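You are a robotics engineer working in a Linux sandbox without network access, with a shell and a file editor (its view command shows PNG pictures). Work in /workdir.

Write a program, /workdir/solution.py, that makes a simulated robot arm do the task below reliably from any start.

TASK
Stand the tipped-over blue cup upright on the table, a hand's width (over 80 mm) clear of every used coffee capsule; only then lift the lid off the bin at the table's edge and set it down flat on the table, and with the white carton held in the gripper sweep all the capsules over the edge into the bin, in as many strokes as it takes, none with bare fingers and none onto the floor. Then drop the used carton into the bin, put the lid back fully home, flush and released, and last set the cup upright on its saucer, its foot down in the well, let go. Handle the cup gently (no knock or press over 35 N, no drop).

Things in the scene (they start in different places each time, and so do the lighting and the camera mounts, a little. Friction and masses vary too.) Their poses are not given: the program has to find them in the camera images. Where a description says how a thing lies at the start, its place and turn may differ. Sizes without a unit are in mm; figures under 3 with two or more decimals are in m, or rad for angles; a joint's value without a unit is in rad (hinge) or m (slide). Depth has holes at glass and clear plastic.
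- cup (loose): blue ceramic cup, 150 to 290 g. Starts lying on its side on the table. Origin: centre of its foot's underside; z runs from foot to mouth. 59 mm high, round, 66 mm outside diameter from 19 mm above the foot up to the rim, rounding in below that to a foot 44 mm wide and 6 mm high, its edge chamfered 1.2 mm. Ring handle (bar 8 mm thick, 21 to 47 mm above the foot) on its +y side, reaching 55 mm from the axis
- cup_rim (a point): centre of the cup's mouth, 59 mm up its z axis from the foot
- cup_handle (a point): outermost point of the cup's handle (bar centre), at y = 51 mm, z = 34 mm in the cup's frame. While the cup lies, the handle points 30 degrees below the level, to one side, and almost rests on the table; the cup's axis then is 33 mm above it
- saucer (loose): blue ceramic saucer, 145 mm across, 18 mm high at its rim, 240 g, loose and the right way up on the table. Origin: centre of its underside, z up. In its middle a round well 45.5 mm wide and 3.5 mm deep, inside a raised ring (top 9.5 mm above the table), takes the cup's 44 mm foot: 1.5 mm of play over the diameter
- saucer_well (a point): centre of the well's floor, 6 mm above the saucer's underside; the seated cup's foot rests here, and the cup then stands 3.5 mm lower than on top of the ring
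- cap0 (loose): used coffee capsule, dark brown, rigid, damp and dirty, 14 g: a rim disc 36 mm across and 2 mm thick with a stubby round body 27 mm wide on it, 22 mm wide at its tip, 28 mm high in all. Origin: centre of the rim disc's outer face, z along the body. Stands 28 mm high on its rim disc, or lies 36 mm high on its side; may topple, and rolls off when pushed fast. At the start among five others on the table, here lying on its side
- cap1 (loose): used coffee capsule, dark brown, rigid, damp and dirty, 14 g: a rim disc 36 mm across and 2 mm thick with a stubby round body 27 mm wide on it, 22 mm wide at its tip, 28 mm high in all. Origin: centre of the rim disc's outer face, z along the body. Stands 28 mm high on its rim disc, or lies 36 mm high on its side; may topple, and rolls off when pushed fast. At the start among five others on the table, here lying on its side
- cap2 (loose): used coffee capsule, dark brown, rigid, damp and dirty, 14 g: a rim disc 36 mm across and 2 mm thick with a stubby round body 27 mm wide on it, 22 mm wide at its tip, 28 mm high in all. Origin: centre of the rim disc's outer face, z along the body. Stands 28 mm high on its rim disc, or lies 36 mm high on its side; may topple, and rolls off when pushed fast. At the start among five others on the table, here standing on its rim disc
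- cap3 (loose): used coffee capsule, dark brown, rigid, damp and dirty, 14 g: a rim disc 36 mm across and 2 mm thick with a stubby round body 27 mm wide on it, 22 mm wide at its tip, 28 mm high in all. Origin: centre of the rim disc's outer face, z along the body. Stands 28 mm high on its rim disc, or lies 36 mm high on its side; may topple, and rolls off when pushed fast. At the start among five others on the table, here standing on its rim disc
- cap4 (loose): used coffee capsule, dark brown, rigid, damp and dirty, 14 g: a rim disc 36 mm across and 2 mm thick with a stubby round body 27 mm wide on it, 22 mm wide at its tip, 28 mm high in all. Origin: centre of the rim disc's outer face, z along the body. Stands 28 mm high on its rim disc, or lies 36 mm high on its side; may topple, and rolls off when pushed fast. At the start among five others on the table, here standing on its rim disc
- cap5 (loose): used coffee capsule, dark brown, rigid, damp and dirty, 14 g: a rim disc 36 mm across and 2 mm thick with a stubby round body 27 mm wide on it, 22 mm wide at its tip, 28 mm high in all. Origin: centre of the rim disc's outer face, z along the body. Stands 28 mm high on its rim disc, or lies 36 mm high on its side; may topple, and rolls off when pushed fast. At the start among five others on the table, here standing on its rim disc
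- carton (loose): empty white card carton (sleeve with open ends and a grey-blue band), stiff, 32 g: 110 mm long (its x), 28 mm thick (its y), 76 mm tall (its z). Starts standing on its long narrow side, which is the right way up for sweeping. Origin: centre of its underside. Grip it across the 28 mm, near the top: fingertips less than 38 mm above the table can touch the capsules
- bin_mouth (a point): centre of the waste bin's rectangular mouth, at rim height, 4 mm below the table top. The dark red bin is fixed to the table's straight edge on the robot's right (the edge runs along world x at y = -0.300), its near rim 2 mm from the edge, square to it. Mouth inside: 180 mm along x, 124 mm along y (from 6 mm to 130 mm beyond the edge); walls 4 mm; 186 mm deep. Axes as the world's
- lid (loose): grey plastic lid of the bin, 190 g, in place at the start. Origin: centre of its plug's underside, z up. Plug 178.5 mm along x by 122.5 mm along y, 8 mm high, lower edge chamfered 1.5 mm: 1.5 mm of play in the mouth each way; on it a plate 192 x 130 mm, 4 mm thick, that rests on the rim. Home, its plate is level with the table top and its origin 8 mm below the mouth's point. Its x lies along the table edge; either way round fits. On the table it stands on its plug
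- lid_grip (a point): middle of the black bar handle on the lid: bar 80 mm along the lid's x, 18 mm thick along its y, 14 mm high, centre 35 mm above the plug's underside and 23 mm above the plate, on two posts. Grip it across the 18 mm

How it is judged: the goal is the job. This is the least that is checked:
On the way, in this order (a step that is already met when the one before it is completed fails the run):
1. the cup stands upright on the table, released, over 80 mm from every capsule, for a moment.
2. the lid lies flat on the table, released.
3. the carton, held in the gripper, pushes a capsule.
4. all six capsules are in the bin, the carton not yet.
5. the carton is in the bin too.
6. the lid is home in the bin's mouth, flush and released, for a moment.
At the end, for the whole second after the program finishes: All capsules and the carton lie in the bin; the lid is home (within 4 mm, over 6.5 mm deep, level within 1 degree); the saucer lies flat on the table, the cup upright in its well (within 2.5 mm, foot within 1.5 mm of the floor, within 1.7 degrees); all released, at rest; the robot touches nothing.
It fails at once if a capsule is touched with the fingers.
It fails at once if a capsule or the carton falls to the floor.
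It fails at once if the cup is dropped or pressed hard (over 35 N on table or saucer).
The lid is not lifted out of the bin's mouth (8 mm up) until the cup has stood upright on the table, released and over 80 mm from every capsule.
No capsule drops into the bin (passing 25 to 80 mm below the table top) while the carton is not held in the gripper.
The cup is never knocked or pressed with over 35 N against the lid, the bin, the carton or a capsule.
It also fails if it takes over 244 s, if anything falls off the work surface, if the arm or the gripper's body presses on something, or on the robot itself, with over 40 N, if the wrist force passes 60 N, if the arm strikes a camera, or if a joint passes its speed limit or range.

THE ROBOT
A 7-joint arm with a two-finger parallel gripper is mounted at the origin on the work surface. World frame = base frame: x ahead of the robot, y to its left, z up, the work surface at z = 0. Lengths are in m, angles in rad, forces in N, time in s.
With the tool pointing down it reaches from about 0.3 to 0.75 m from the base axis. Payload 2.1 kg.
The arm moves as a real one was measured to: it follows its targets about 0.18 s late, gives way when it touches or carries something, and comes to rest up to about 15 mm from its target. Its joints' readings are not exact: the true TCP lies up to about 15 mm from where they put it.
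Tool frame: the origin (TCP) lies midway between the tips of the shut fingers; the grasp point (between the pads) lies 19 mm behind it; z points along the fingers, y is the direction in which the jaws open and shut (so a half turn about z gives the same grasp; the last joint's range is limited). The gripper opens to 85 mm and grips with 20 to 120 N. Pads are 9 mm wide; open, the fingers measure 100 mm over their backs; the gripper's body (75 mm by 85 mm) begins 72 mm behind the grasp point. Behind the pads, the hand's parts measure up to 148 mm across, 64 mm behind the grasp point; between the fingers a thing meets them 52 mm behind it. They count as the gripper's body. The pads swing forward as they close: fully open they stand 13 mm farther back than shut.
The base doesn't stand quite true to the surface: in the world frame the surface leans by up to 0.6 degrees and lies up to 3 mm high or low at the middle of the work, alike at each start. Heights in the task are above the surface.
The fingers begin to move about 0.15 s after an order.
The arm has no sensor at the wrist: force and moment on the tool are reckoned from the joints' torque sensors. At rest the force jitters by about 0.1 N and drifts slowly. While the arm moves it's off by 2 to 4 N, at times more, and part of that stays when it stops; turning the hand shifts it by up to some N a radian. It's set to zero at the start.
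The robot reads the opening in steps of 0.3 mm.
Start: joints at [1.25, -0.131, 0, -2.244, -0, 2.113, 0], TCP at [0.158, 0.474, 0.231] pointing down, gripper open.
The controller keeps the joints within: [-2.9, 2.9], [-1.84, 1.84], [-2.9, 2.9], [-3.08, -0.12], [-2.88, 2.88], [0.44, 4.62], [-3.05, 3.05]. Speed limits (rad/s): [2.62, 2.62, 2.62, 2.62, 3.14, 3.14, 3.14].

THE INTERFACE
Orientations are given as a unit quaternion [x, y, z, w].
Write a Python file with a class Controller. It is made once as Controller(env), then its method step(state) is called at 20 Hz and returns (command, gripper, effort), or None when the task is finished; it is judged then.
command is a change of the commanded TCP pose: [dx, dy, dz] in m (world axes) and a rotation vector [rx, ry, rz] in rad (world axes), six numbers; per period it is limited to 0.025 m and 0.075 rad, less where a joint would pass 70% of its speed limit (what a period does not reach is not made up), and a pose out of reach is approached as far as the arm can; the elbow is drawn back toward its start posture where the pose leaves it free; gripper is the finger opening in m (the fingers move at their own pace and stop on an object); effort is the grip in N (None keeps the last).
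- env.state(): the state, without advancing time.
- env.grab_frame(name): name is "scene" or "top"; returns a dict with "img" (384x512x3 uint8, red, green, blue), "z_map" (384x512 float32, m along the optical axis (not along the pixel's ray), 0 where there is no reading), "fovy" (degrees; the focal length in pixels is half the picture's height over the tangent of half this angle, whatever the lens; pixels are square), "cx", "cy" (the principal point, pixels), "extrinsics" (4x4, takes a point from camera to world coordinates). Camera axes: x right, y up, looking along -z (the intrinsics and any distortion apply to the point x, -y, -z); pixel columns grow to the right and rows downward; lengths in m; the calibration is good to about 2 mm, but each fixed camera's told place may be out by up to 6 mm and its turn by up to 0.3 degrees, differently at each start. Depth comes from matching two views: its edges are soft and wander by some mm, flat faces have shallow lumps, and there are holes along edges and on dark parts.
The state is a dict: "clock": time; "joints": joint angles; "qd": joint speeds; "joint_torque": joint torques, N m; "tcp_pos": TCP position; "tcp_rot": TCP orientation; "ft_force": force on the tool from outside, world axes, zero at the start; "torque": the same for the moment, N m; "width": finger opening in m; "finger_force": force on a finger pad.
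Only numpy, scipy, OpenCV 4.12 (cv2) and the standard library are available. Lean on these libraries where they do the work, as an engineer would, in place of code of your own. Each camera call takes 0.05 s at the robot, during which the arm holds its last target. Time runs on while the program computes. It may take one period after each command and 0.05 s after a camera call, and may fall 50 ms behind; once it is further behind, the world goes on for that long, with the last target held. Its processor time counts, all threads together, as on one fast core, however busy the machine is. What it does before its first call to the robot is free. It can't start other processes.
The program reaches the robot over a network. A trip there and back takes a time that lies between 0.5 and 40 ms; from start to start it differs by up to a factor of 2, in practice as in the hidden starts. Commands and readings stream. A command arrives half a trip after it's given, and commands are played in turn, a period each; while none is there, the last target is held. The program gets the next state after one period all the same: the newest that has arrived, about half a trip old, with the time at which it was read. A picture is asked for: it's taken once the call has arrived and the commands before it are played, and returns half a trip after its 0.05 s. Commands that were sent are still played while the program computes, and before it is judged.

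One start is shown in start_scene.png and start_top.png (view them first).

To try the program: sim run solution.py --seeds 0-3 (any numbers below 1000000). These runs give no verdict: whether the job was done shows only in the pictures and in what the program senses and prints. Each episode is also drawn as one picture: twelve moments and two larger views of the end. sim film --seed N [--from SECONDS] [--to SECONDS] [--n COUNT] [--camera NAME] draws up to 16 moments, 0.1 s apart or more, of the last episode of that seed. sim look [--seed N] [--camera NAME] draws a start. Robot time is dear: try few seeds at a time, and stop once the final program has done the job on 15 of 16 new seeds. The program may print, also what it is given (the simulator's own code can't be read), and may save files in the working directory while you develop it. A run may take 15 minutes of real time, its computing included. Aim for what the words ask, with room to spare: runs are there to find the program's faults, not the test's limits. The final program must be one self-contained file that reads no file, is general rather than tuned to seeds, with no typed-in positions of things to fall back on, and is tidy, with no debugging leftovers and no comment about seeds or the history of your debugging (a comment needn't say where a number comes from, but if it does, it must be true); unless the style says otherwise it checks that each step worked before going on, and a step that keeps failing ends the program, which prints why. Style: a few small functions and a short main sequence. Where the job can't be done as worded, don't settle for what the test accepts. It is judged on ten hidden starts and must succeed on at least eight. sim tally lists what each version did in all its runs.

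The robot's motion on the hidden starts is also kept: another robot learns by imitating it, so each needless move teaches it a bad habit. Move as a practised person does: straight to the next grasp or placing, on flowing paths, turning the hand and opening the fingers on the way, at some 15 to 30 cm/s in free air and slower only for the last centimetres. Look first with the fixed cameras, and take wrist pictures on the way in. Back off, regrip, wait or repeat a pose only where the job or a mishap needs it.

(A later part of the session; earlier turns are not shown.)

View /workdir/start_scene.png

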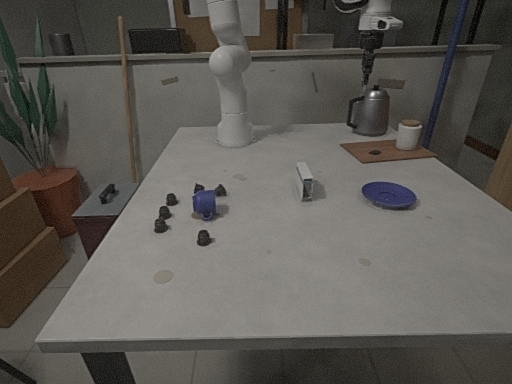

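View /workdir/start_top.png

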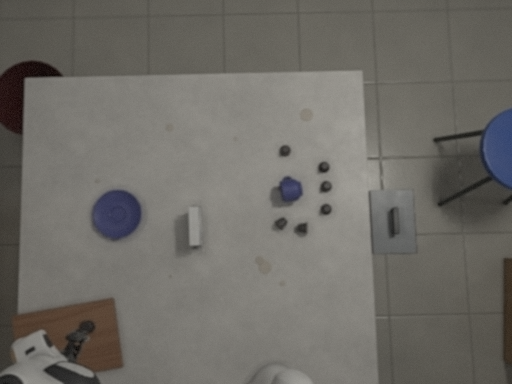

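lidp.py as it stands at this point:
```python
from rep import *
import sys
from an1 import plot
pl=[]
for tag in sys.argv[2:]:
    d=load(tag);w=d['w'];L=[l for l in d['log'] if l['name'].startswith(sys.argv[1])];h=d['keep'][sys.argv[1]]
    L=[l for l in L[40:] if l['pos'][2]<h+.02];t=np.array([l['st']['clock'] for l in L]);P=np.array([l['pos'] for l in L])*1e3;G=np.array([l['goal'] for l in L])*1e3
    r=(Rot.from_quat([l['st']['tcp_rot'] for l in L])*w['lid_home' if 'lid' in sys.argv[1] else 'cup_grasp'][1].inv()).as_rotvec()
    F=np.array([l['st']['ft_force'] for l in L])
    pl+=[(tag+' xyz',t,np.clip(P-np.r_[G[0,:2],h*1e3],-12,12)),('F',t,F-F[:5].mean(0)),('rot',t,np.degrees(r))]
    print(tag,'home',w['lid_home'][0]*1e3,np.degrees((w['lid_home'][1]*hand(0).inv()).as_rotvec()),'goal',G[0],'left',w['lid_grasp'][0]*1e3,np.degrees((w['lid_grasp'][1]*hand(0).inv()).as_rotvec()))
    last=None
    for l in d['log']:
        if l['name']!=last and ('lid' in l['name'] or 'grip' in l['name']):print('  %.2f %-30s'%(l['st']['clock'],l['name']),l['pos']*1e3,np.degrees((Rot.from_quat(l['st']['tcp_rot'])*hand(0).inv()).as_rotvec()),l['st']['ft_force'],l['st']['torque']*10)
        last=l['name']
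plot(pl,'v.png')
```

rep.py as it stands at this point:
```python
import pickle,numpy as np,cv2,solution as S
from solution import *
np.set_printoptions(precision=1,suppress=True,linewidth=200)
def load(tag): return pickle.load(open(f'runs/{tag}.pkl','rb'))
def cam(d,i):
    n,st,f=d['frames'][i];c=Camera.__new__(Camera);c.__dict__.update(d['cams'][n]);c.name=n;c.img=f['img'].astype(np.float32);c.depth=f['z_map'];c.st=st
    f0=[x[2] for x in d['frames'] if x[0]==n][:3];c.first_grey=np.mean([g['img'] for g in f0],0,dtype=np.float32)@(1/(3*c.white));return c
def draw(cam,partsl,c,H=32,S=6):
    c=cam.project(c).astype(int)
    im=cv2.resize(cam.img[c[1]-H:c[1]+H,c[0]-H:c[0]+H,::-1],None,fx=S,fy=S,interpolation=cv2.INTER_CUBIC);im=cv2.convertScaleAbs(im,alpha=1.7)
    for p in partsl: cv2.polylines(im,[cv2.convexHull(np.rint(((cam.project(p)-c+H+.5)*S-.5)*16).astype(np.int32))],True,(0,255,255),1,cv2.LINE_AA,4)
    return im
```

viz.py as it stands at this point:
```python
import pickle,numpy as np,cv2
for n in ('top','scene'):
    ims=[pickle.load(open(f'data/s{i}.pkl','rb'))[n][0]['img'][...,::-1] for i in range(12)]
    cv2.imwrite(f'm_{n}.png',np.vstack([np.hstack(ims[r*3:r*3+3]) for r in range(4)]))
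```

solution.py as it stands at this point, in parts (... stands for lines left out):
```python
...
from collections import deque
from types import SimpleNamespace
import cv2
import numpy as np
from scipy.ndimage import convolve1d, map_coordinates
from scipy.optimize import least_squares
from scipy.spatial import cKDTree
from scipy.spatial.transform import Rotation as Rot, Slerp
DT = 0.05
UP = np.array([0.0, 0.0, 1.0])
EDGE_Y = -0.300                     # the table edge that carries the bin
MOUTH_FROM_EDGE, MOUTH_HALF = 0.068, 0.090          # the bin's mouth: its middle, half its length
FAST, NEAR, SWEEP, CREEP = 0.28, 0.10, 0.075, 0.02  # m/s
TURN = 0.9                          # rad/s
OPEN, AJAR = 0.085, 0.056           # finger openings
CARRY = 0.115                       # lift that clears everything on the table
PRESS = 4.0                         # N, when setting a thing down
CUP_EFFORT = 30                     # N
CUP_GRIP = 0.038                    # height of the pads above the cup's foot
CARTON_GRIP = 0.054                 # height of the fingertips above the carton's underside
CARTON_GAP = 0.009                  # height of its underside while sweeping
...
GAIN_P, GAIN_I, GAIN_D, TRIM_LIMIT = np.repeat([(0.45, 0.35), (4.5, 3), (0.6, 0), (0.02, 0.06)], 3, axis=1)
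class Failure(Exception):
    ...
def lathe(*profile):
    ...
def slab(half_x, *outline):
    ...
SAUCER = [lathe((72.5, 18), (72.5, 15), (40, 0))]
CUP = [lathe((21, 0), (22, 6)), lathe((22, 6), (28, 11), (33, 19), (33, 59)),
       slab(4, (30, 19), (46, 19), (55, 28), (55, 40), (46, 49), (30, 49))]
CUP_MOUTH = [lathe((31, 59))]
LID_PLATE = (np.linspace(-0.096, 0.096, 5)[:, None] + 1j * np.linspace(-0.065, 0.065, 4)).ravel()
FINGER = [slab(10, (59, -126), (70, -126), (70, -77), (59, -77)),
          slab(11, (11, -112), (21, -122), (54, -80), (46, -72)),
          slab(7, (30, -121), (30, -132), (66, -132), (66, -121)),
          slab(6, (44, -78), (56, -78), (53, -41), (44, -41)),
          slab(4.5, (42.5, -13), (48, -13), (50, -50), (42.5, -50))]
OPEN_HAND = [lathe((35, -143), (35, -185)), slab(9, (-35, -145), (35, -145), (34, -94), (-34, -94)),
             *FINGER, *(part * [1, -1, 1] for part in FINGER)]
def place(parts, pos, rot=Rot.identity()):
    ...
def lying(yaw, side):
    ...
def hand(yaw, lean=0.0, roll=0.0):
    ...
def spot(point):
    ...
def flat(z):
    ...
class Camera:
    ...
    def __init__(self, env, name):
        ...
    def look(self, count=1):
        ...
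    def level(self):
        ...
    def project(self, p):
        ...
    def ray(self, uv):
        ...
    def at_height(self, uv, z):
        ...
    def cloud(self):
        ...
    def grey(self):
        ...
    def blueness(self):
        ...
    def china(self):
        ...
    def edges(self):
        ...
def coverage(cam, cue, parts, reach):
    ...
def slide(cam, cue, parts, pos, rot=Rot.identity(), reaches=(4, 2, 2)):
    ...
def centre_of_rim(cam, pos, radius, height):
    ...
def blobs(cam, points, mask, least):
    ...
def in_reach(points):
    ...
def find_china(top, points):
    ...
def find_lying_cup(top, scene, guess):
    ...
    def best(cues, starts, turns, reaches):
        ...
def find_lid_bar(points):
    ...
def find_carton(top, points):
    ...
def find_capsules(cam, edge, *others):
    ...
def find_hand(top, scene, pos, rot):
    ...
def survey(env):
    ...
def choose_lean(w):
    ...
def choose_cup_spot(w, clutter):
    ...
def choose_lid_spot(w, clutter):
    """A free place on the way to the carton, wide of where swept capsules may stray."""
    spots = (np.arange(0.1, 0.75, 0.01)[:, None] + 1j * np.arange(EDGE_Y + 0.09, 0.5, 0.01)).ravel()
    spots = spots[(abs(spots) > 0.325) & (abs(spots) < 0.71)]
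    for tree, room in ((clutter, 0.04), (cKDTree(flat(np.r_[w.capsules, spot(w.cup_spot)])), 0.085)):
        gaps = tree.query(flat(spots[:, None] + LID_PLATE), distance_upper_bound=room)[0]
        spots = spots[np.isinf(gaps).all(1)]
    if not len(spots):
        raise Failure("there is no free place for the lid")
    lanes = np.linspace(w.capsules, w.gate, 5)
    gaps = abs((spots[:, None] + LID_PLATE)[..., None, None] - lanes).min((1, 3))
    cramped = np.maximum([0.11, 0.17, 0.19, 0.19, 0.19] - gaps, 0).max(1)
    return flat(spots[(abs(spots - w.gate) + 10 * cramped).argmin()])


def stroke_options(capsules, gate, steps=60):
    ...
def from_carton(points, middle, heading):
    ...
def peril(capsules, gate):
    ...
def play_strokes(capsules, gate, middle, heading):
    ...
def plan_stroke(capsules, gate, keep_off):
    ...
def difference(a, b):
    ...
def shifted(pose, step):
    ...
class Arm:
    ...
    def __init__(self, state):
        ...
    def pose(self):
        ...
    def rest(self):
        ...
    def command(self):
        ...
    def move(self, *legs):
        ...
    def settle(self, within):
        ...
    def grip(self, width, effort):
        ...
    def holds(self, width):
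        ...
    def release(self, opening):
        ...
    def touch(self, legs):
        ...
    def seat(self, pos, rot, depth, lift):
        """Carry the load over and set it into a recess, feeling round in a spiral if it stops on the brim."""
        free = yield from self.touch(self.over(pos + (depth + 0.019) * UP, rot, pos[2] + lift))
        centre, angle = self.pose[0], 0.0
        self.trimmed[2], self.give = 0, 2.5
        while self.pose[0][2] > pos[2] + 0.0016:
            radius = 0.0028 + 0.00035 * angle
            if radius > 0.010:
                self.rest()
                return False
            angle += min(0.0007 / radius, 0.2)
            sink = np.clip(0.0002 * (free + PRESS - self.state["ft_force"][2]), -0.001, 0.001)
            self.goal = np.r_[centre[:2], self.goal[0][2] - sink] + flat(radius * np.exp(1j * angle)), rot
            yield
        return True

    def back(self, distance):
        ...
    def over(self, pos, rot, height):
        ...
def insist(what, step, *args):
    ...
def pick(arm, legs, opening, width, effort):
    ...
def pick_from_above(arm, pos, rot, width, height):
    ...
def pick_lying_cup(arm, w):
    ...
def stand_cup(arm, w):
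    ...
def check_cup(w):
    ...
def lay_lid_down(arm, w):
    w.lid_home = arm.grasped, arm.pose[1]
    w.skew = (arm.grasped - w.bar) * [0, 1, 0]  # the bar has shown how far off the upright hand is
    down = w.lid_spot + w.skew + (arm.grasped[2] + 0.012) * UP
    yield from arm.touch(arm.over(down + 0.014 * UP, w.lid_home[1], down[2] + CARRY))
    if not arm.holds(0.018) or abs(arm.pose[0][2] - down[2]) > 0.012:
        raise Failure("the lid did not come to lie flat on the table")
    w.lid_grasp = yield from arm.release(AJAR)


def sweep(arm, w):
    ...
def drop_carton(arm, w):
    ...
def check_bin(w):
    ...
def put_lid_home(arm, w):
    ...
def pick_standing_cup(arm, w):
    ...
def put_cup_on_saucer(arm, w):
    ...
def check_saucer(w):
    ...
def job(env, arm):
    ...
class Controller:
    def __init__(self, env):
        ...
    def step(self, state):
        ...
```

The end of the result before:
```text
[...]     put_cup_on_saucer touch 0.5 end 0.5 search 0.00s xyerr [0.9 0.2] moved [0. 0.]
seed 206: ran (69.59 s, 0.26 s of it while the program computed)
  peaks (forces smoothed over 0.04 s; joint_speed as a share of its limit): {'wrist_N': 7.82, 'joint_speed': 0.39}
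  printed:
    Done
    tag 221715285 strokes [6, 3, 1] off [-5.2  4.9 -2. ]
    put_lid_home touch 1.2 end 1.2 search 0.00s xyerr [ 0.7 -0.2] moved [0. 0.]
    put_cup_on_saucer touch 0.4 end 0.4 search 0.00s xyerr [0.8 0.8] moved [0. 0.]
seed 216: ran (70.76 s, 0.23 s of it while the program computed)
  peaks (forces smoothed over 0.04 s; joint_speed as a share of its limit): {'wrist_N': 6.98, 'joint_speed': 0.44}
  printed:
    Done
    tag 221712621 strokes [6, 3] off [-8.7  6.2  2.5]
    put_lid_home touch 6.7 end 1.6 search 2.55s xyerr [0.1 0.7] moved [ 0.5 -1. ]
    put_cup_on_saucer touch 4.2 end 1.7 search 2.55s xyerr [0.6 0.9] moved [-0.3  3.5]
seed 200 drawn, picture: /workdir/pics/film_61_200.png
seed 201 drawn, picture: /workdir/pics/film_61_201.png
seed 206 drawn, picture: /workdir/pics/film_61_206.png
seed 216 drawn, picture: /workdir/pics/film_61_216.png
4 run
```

```bash
cd /workdir; python3 clr.py 221746126 221696465 221715285 221712621 221179129 221180776; python3 lidp.py put_lid_home 221746126 221712621 221715285
```

View /workdir/v.png

View /workdir/pics/film_61_200.png

```text
221746126 {'hand-cap': 35, 'hand-carton': 39, 'hand-table': 17, 'hand-saucer': 24, 'cup-carton': 60, 'lid-carton': 52, 'lid-cap': 74, 'hand-cup': 139, 'sweepz': 55, 'carton-cap': 6} {'lay_lid_down/release': 9, 'put_lid_home/seat': 8, 'put_cup_on_saucer/seat/touch': 10, 'put_cup_on_saucer/release': 7}
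221696465 {'hand-cap': 15, 'hand-carton': 26, 'hand-table': 17, 'hand-saucer': 40, 'cup-carton': 53, 'lid-carton': 30, 'lid-cap': 72, 'hand-cup': 121, 'sweepz': 54, 'carton-cap': 12} {'pick/grip': 16, 'lay_lid_down/touch': 8, 'lay_lid_down/release': 14}
221715285 {'hand-cap': 21, 'hand-carton': 38, 'hand-table': 16, 'hand-saucer': 24, 'cup-carton': 60, 'lid-carton': 38, 'lid-cap': 73, 'hand-cup': 155, 'sweepz': 54, 'carton-cap': 12} {'stand_cup/touch': 9, 'lay_lid_down/touch': 7, 'lay_lid_down/release': 10}
221712621 {'hand-cap': 40, 'hand-carton': 25, 'hand-table': 17, 'hand-saucer': 36, 'cup-carton': 48, 'lid-carton': 34, 'lid-cap': 73, 'hand-cup': 137, 'sweepz': 54, 'carton-cap': 11} {'lay_lid_down/release': 9, 'put_cup_on_saucer/seat': 8}
221179129 {'hand-cap': 33, 'hand-carton': 21, 'hand-table': 17, 'hand-saucer': 28, 'cup-carton': 19, 'lid-carton': 272, 'lid-cap': 104, 'hand-cup': 144, 'sweepz': 54, 'carton-cap': 12} {'lay_lid_down/release': 7, 'put_cup_on_saucer/seat/touch': 7}
221180776 {'hand-cap': 39, 'hand-carton': 59, 'hand-table': 17, 'hand-saucer': 22, 'cup-carton': 31, 'lid-carton': 325, 'lid-cap': 77, 'hand-cup': 156, 'sweepz': 54, 'carton-cap': 10} {}
221746126 home [ 554.  -379.    10.9] [-0.6 -0.3 -0. ] goal [ 553.9 -379.    25.5] left [253.2 201.4  18.1] [-0.7 -1.   0.2]
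  5.56 pick_lying_cup/pick/grip       [552.8  15.5  19.2] [-40.9  28.5  79.3] [ 1.3 -1.9  0.1] [10.5  1.6 -2.2]
  15.66 pick/grip                      [ 553.3 -369.7   11.2] [0.1 0.  0.2] [ 0.8 -0.5  0.8] [-1.1  0.2  1.4]
  16.26 lay_lid_down/touch             [ 554.  -379.    11.3] [-0.6 -0.3 -0. ] [-0.5 -1.9  2.8] [-5.6  3.5  0.5]
  21.79 lay_lid_down/release           [252.  201.1  18.3] [-0.7 -0.7  0.1] [-1.  -0.1  5.2] [2.3 5.1 1.4]
  24.59 pick/grip                      [466.9 229.3  54.6] [0.1 0.2 2.9] [ 0.4 -0.1  0.1] [ 0.3 -0.2  0.6]
  61.95 pick/grip                      [252.7 200.6  19.4] [-0.9 -1.2  0.4] [-0.9 -0.5 -0.2] [ 1.2 -0.2 -1.1]
  62.55 put_lid_home/seat/touch        [253.6 201.7  18.3] [-0.8 -1.1  0.3] [-1.8 -1.2  1.5] [ 0.1  1.6 -1.9]
  68.07 put_lid_home/seat              [ 554.5 -378.3   17.1] [-0.3 -0.5 -0.1] [0.4 0.1 3.9] [4.8 2.4 1.7]
  70.52 put_lid_home/release           [ 555.1 -379.3   12.4] [-0.8 -0.1  0.1] [-1.8 -3.2  2.4] [-13.3   8.    0.1]
  75.79 pick/grip                      [643.4 354.1  26.9] [ 31.  -37.6  73.5] [-0.8  1.8  0.3] [-9.   2.2  1.9]
221712621 home [ 551.1 -370.8    9.9] [-0.4 -0.3  0. ] goal [ 551.1 -370.8   25.1] left [273.8 184.1  17.2] [-0.5 -1.   0.2]
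  5.72 pick_lying_cup/pick/grip       [571.1  -0.2  18. ] [-38.5  23.4  84.5] [-0.6  2.7  1.2] [ 5.7  1.9 -1.3]
  15.82 pick/grip                      [ 550.5 -364.4   11.1] [0.1 0.  0.2] [-4.2  1.2 -1. ] [-1.  -3.9  0.1]
  16.42 lay_lid_down/touch             [ 551.5 -370.8   10.6] [-0.4 -0.3  0. ] [-5.2 -0.8  0.2] [-4.  -2.4  0.1]
  21.85 lay_lid_down/release           [272.2 183.6  17.7] [-0.5 -0.8  0.2] [-4.8  0.4  3.8] [ 1.8 -0.   1. ]
  24.60 pick/grip                      [467.4 139.2  54.7] [  0.1   0.3 -25. ] [-4.7  1.9  0.9] [-0.7 -3.9  1.5]
  48.12 pick/grip                      [273.3 183.6  18.6] [-0.7 -1.2  0.5] [-2.9  0.   0.4] [ 0.7 -1.9  0.8]
  48.72 put_lid_home/seat/touch        [274.4 184.4  17.4] [-0.6 -1.2  0.3] [-3.8 -0.   1.4] [-0.2 -1.8  0.6]
  53.98 put_lid_home/seat              [ 551.2 -370.1   16.5] [-0.1 -0.3 -0.2] [-3.7  1.2  1.7] [ 2.1 -0.2 -0.1]
  56.53 put_lid_home/release           [ 551.6 -371.    11.2] [-0.4  0.   0.1] [-7.2 -2.8  3.7] [-12.4   7.2  -1.2]
  61.71 pick/grip                      [601.4 342.7  28.3] [ 34.9 -41.8  72.9] [ 0.2  0.5 -0.9] [-9.7  1.7  0.1]
221715285 home [ 518.6 -372.3   10.1] [-0.3 -0.2  0. ] goal [ 518.5 -372.3   24.7] left [292.6 154.4  17.9] [-0.5 -0.8  0.2]
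  5.90 pick_lying_cup/pick/grip       [580.3 -53.1  19.1] [-42.3  27.2  83. ] [-0.3 -0.2  0.8] [8.6 3.1 0.4]
  16.10 pick/grip                      [ 518.1 -366.6   11. ] [0.1 0.  0.2] [0.  0.3 0.3] [ 1.  -0.5  0.8]
  16.70 lay_lid_down/touch             [ 518.6 -372.3   10.7] [-0.3 -0.2  0. ] [-0.3  0.6  0.4] [-0.1  3.4  3.4]
  21.93 lay_lid_down/release           [291.6 154.3  18.1] [-0.4 -0.6  0.2] [-0.8  0.7  5.9] [5.4 2.2 2.3]
  24.68 pick/grip                      [483.7 172.2  54.5] [ 0.1  0.2 26.1] [0.2 0.5 0.6] [ 2.5 -2.   0.6]
  51.77 pick/grip                      [292.1 154.1  19.2] [-0.7 -1.   0.5] [0.5 0.7 1.2] [ 2.2 -3.1  0.8]
  52.38 put_lid_home/seat/touch        [293.2 154.7  18. ] [-0.5 -0.9  0.3] [-0.3 -0.5  2.9] [ 0.2 -0.1  0. ]
  57.73 put_lid_home/release           [ 519.4 -372.5   11.1] [-0.2 -0.4 -0.2] [-2.   1.7  5.4] [ 2.9  4.4 -0.6]
  62.81 pick/grip                      [652.1 310.5  23. ] [ 29.8 -38.3  70.2] [1.3 1.2 0.8] [-7.9  3.3 -3.4]
```

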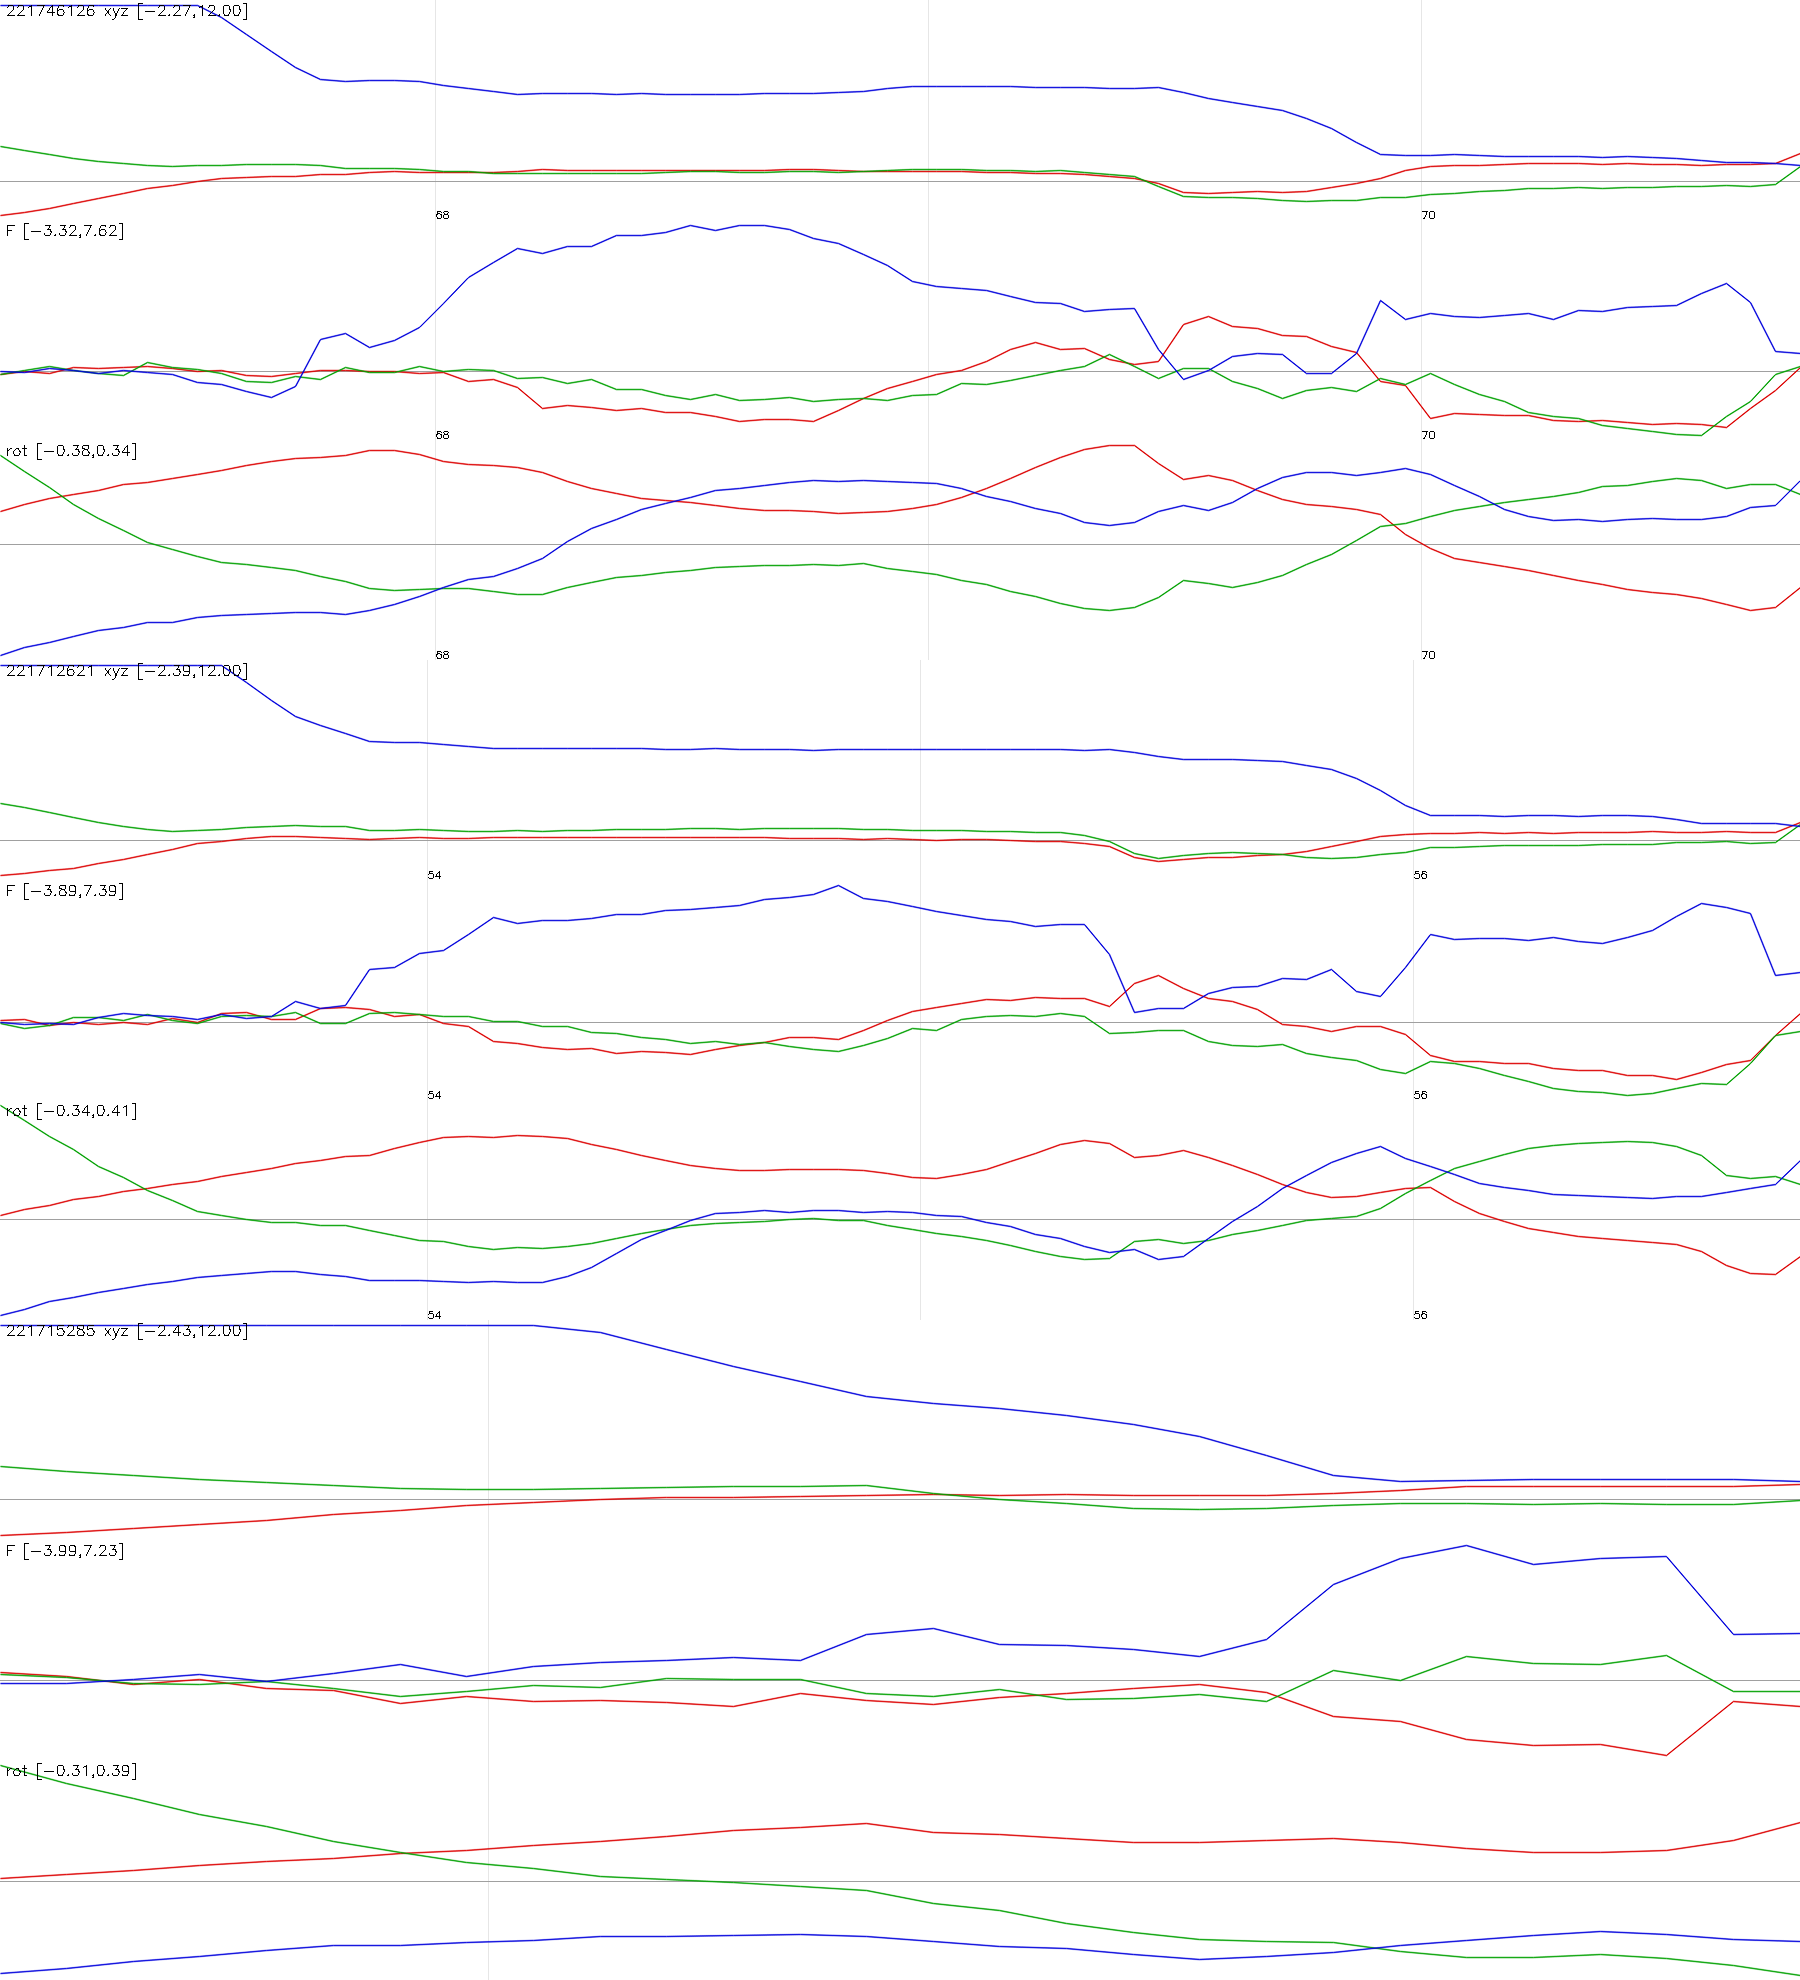

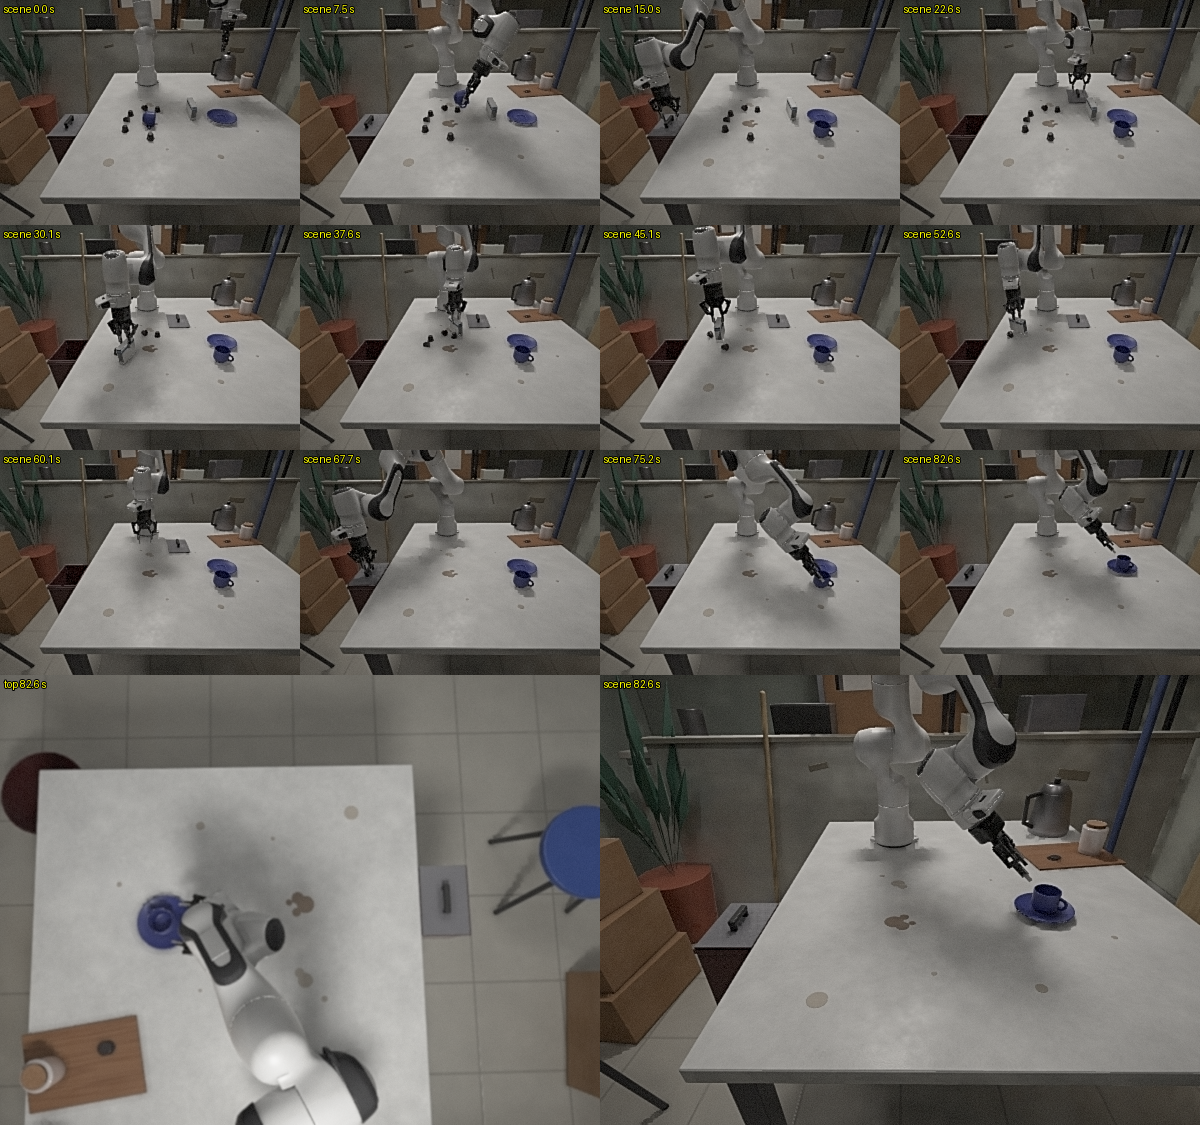

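```bash
cd /workdir; cat > t19.py <<'E'
from rep import *
import glob,os
for f in sorted(glob.glob('runs/*'),key=os.path.getmtime):
    d=load(f[5:-4]);w=d['w']
    if 'skew' not in w or 'cams' not in d or not d['cams']: continue
    c=cam(d,0);P=c.cloud();b=find_lid_bar(P);out=EDGE_Y-P[...,1]
    tb=P[(abs(P[...,2])<.012)&(P[...,0]>.15)&(P[...,0]<.85)&(abs(P[...,0]-b[0])>.13)&(abs(out)<.05)];ey=2*tb[:,1].mean()+.25
    h=w['lid_home'][0];off=d['log'][-1]['off']
    print(f,'hand-bar(used) %.1f  hand-bar(depth) %.1f  hand-edge+68 %.1f  raw hand y %.1f bar y %.1f'%((h[1]-w['bar'][1])*1e3,(h[1]-b[1])*1e3,(h[1]-ey+.068)*1e3,(h[1]-off[1])*1e3,b[1]*1e3))
E
python3 t19.py
```

```text
runs/220321292.pkl hand-bar(used) -6.2  hand-bar(depth) -7.1  hand-edge+68 -18.9  raw hand y -376.8 bar y -371.0
runs/220351285.pkl hand-bar(used) -4.9  hand-bar(depth) -7.8  hand-edge+68 -14.9  raw hand y -377.5 bar y -367.5
runs/220367359.pkl hand-bar(used) -8.4  hand-bar(depth) -8.9  hand-edge+68 -17.6  raw hand y -376.7 bar y -355.7
runs/220408040.pkl hand-bar(used) -10.0  hand-bar(depth) -8.2  hand-edge+68 -17.8  raw hand y -376.1 bar y -368.5
runs/221179129.pkl hand-bar(used) -5.0  hand-bar(depth) -5.1  hand-edge+68 -13.8  raw hand y -376.7 bar y -358.4
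runs/221180776.pkl hand-bar(used) -6.3  hand-bar(depth) -6.8  hand-edge+68 -16.5  raw hand y -377.0 bar y -367.6
runs/221229503.pkl hand-bar(used) -8.8  hand-bar(depth) -10.2  hand-edge+68 -18.3  raw hand y -377.0 bar y -368.8
runs/221696465.pkl hand-bar(used) -7.7  hand-bar(depth) -9.4  hand-edge+68 -17.8  raw hand y -376.5 bar y -360.7
runs/221712621.pkl hand-bar(used) -6.0  hand-bar(depth) -5.3  hand-edge+68 -16.2  raw hand y -377.0 bar y -365.5
runs/221715285.pkl hand-bar(used) -5.2  hand-bar(depth) -5.7  hand-edge+68 -16.0  raw hand y -377.2 bar y -366.5
runs/221746126.pkl hand-bar(used) -8.8  hand-bar(depth) -10.2  hand-edge+68 -18.4  raw hand y -377.0 bar y -368.8
```

```bash
cd /workdir; python3 - <<'E'
s=open('solution.py').read()
def rep(a,b):
    global s
    assert s.count(a)==1,a
    s=s.replace(a,b)
rep('''    w.lid_home = arm.grasped, arm.pose[1]
    w.skew = (arm.grasped - w.bar) * [0, 1, 0]  # the bar has shown how far off the upright hand is
''','''    w.skew = (arm.grasped - w.bar) * [0, 1, 0]  # the bar has shown how far off the upright hand is
    play = np.clip(w.skew, -0.00075, 0.00075)  # the jaws have pulled the lid to one side of the mouth
    w.lid_home = arm.grasped + play, arm.pose[1]
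''')
rep("while self.pose[0][2] > pos[2] + 0.0016:","while self.pose[0][2] > pos[2] + 0.001 + 0.2 * depth:")
rep('''"""A free place on the way to the carton, wide of where swept capsules may stray."""''','''"""The free place nearest the bin that is wide of where swept capsules may stray."""''')
open('solution.py','w').write(s)
E
awk 'length>120' solution.py; python3 -m pyflakes solution.py; sim run solution.py --seeds 100-103
```

```text
seed 100: ran (69.07 s, 0.06 s of it while the program computed)
  peaks (forces smoothed over 0.04 s; joint_speed as a share of its limit): {'wrist_N': 5.11, 'joint_speed': 0.43}
  printed:
    Done
seed 101: ran (65.18 s, 0.09 s of it while the program computed)
  peaks (forces smoothed over 0.04 s; joint_speed as a share of its limit): {'wrist_N': 10.01, 'joint_speed': 0.39}
  printed:
    Done
seed 102: ran (72.2 s, 0.1 s of it while the program computed)
  peaks (forces smoothed over 0.04 s; joint_speed as a share of its limit): {'wrist_N': 7.88, 'joint_speed': 0.44}
  printed:
    Done
seed 103: ran (16.92 s, 0.12 s of it while the program computed)
  peaks (forces smoothed over 0.04 s; joint_speed as a share of its limit): {'wrist_N': 26.66, 'joint_speed': 0.71}
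  printed:
    Stopped: the hand ran into something
seed 100 drawn, picture: /workdir/pics/film_65_100.png
seed 101 drawn, picture: /workdir/pics/film_65_101.png
seed 102 drawn, picture: /workdir/pics/film_65_102.png
seed 103 drawn, picture: /workdir/pics/film_65_103.png
4 run
```

View /workdir/pics/film_65_103.png

```bash
cd /workdir; sim film --seed 103 --from 13.8 --to 16.9 --n 16 --camera scene; cat probe.py
```

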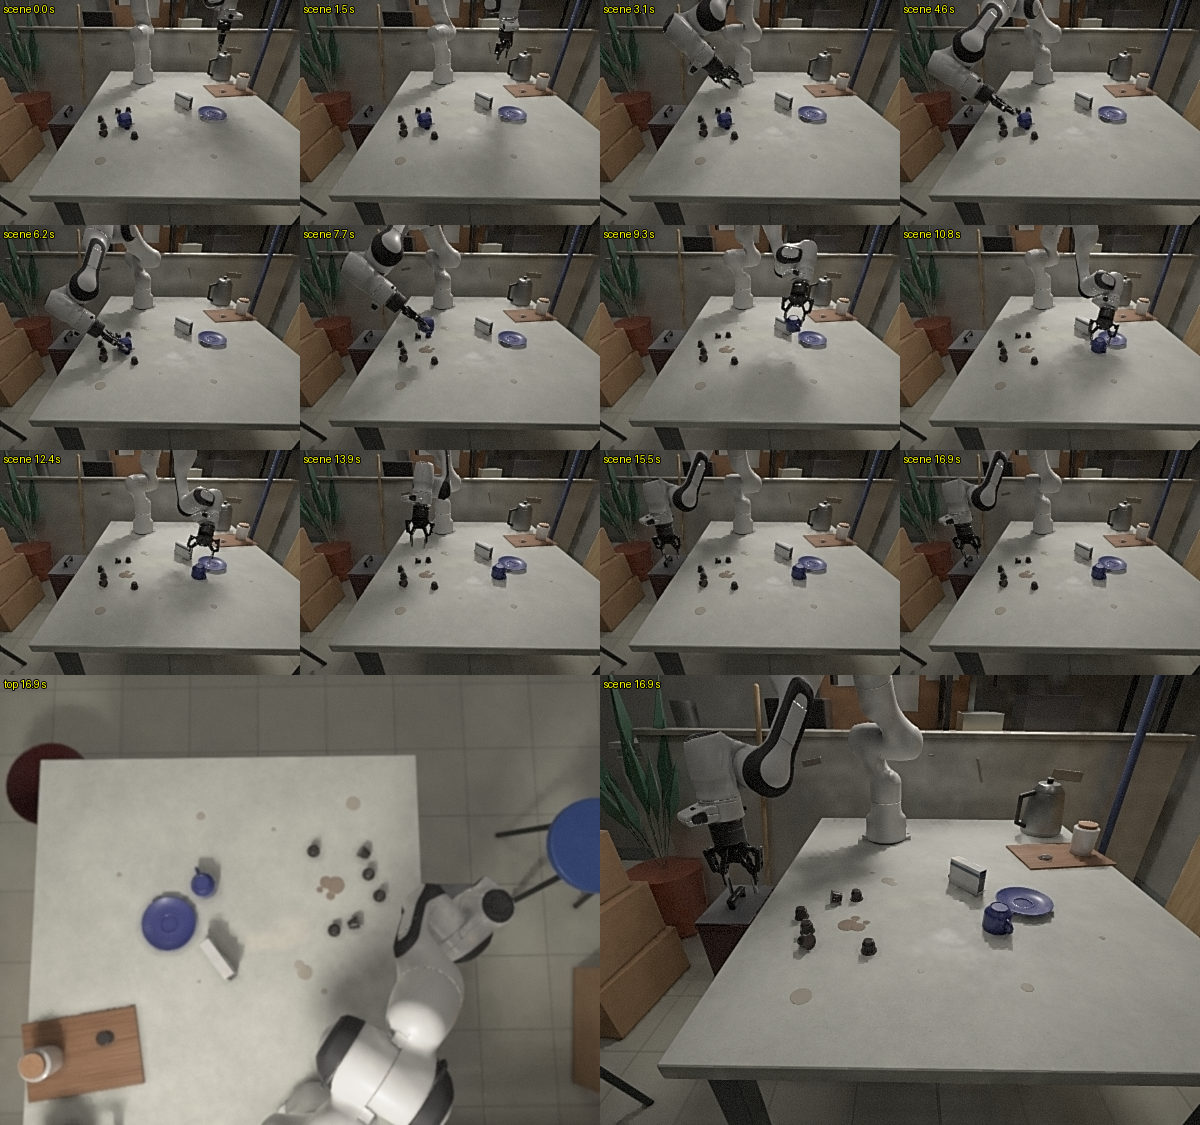

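```text
picture: /workdir/pics/part_4_103.png
import numpy as np, pickle, time, os
class Controller:
    def __init__(s, env):
        s.env=env
        d={'state':env.state()}
        for n in ('top','scene'):
            d[n]=[env.grab_frame(n) for _ in range(3)]
        k=len(os.listdir('/workdir/data')) if os.path.exists('/workdir/data') else 0
        pickle.dump(d,open('data/p_%d.pkl'%int(time.time()*1000),'wb'))
        print(d['state'])
        for n in ('top','scene'):
            f=d[n][0]; print({k:v for k,v in f.items() if k not in('img','z_map')})
        print(env.state()['clock'], dir(env))
    def step(s,st): return None
```

```bash
cd /workdir; cat > probe2.py <<'E'
import pickle, time
class Controller:
    def __init__(s, env):
        d={'state':env.state()}
        for n in ('top','scene'): d[n]=[env.grab_frame(n) for _ in range(3)]
        tag='q_%d'%(time.time()*1e4%1e10); pickle.dump(d,open('data/%s.pkl'%tag,'wb')); print(tag)
    def step(s,st): return None
E
time sim run probe2.py --seeds 103,300-362 > probe2.log; python3 - <<'E'
import re,os
t=open('probe2.log').read()
for s,tag in re.findall(r'seed (\d+): ran.*?(q_\d+)',t,re.S): os.rename(f'data/{tag}.pkl',f'data/s{s}.pkl')
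E
ls data | wc -l; tail -3 probe2.log
```

```text
102
  printed:
    q_2223096724
64 run

real	3m55.575s
user	0m0.068s
sys	0m0.029s
```

```bash
cd /workdir; cat > t20.py <<'E'
from rep import *
import glob,re,sys
from multiprocessing import Pool
class Env:
    def __init__(s,d): s.d=d;s.i=0
    def grab_frame(s,n): s.i+=1; return s.d[n][s.i%3]
ids=sorted(int(re.findall(r'\d+',f)[0]) for f in glob.glob('data/s*.pkl'))
def env(i): return Env(pickle.load(open(f'data/s{i}.pkl','rb')))
def one(i):
    try: w=survey(env(i))
    except Failure as e: return i,str(e),None
    r=lying(w.cup_yaw,w.cup_side);P=place(CUP,w.cup-r.apply(CUP_GRIP*UP),r)
    im=np.vstack([draw(c,P,w.cup,24,3) for c in(w.top,w.scene)]);cv2.putText(im,'%d %d %d'%(i,np.degrees(w.cup_yaw),w.cup_side),(2,12),0,.45,(0,0,255))
    return i,(round(np.degrees(w.cup_yaw)),w.cup_side,len(w.capsules),round(np.degrees(w.lean))),im
if __name__=='__main__':
    R=Pool(4).map(one,ids[36:])
    print([r[:2] for r in R]);ims=[r[2] for r in R if r[2] is not None];ims+=[ims[0]*0]*(-len(ims)%13)
    cv2.imwrite('v.png',np.vstack([np.hstack(ims[k:k+13]) for k in range(0,len(ims),13)]))
E
python3 t20.py
```

View /workdir/v.png

```text
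[(103, (-68, -1, 6, 45)), (300, (78, 1, 6, 45)), (301, (102, 1, 6, 45)), (302, (96, 1, 6, 45)), (303, (86, 1, 6, 45)), (304, (86, 1, 6, 45)), (305, (96, 1, 6, 45)), (306, (100, 1, 6, 45)), (307, (108, 1, 6, 45)), (308, (92, 1, 6, 45)), (309, (-84, -1, 6, 45)), (310, (94, 1, 6, 45)), (311, (94, 1, 6, 45)), (312, (82, 1, 6, 45)), (313, (94, 1, 6, 45)), (314, (92, 1, 6, 45)), (315, (108, 1, 6, 45)), (316, (100, 1, 6, 45)), (317, (98, 1, 6, 45)), (318, (76, 1, 6, 45)), (319, (90, 1, 6, 35)), (320, (100, 1, 6, 45)), (321, (98, 1, 6, 45)), (322, (82, 1, 6, 45)), (323, (104, 1, 6, 45)), (324, (92, 1, 6, 45)), (325, (96, 1, 6, 45)), (326, (106, 1, 6, 45)), (327, (86, 1, 6, 45)), (328, (100, 1, 6, 45)), (329, (120, 1, 6, 45)), (330, (76, 1, 6, 45)), (331, (86, 1, 6, 45)), (332, (92, 1, 6, 45)), (333, (96, 1, 6, 45)), (334, (94, 1, 6, 45)), (335, (88, 1, 6, 45)), (336, (64, 1, 6, 45)), (337, (112, 1, 6, 45)), (338, (84, 1, 6, 45)), (339, (112, 1, 6, 45)), (340, (92, 1, 6, 45)), (341, (104, 1, 6, 45)), (342, (74, 1, 6, 45)), (343, (76, 1, 6, 45)), (344, (78, 1, 6, 45)), (345, (76, 1, 6, 45)), (346, (90, 1, 6, 45)), (347, (80, 1, 6, 45)), (348, (98, 1, 6, 45)), (349, (88, 1, 6, 45)), (350, (84, 1, 6, 45)), (351, (98, 1, 6, 45)), (352, (106, 1, 6, 35)), (353, (102, 1, 6, 45)), (354, (118, 1, 6, 45)), (355, (80, 1, 6, 45)), (356, (78, 1, 6, 45)), (357, (106, 1, 6, 45)), (358, (96, 1, 6, 45)), (359, (106, 1, 6, 45)), (360, (96, 1, 6, 45)), (361, (80, 1, 6, 45)), (362, (82, 1, 6, 45))]
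```

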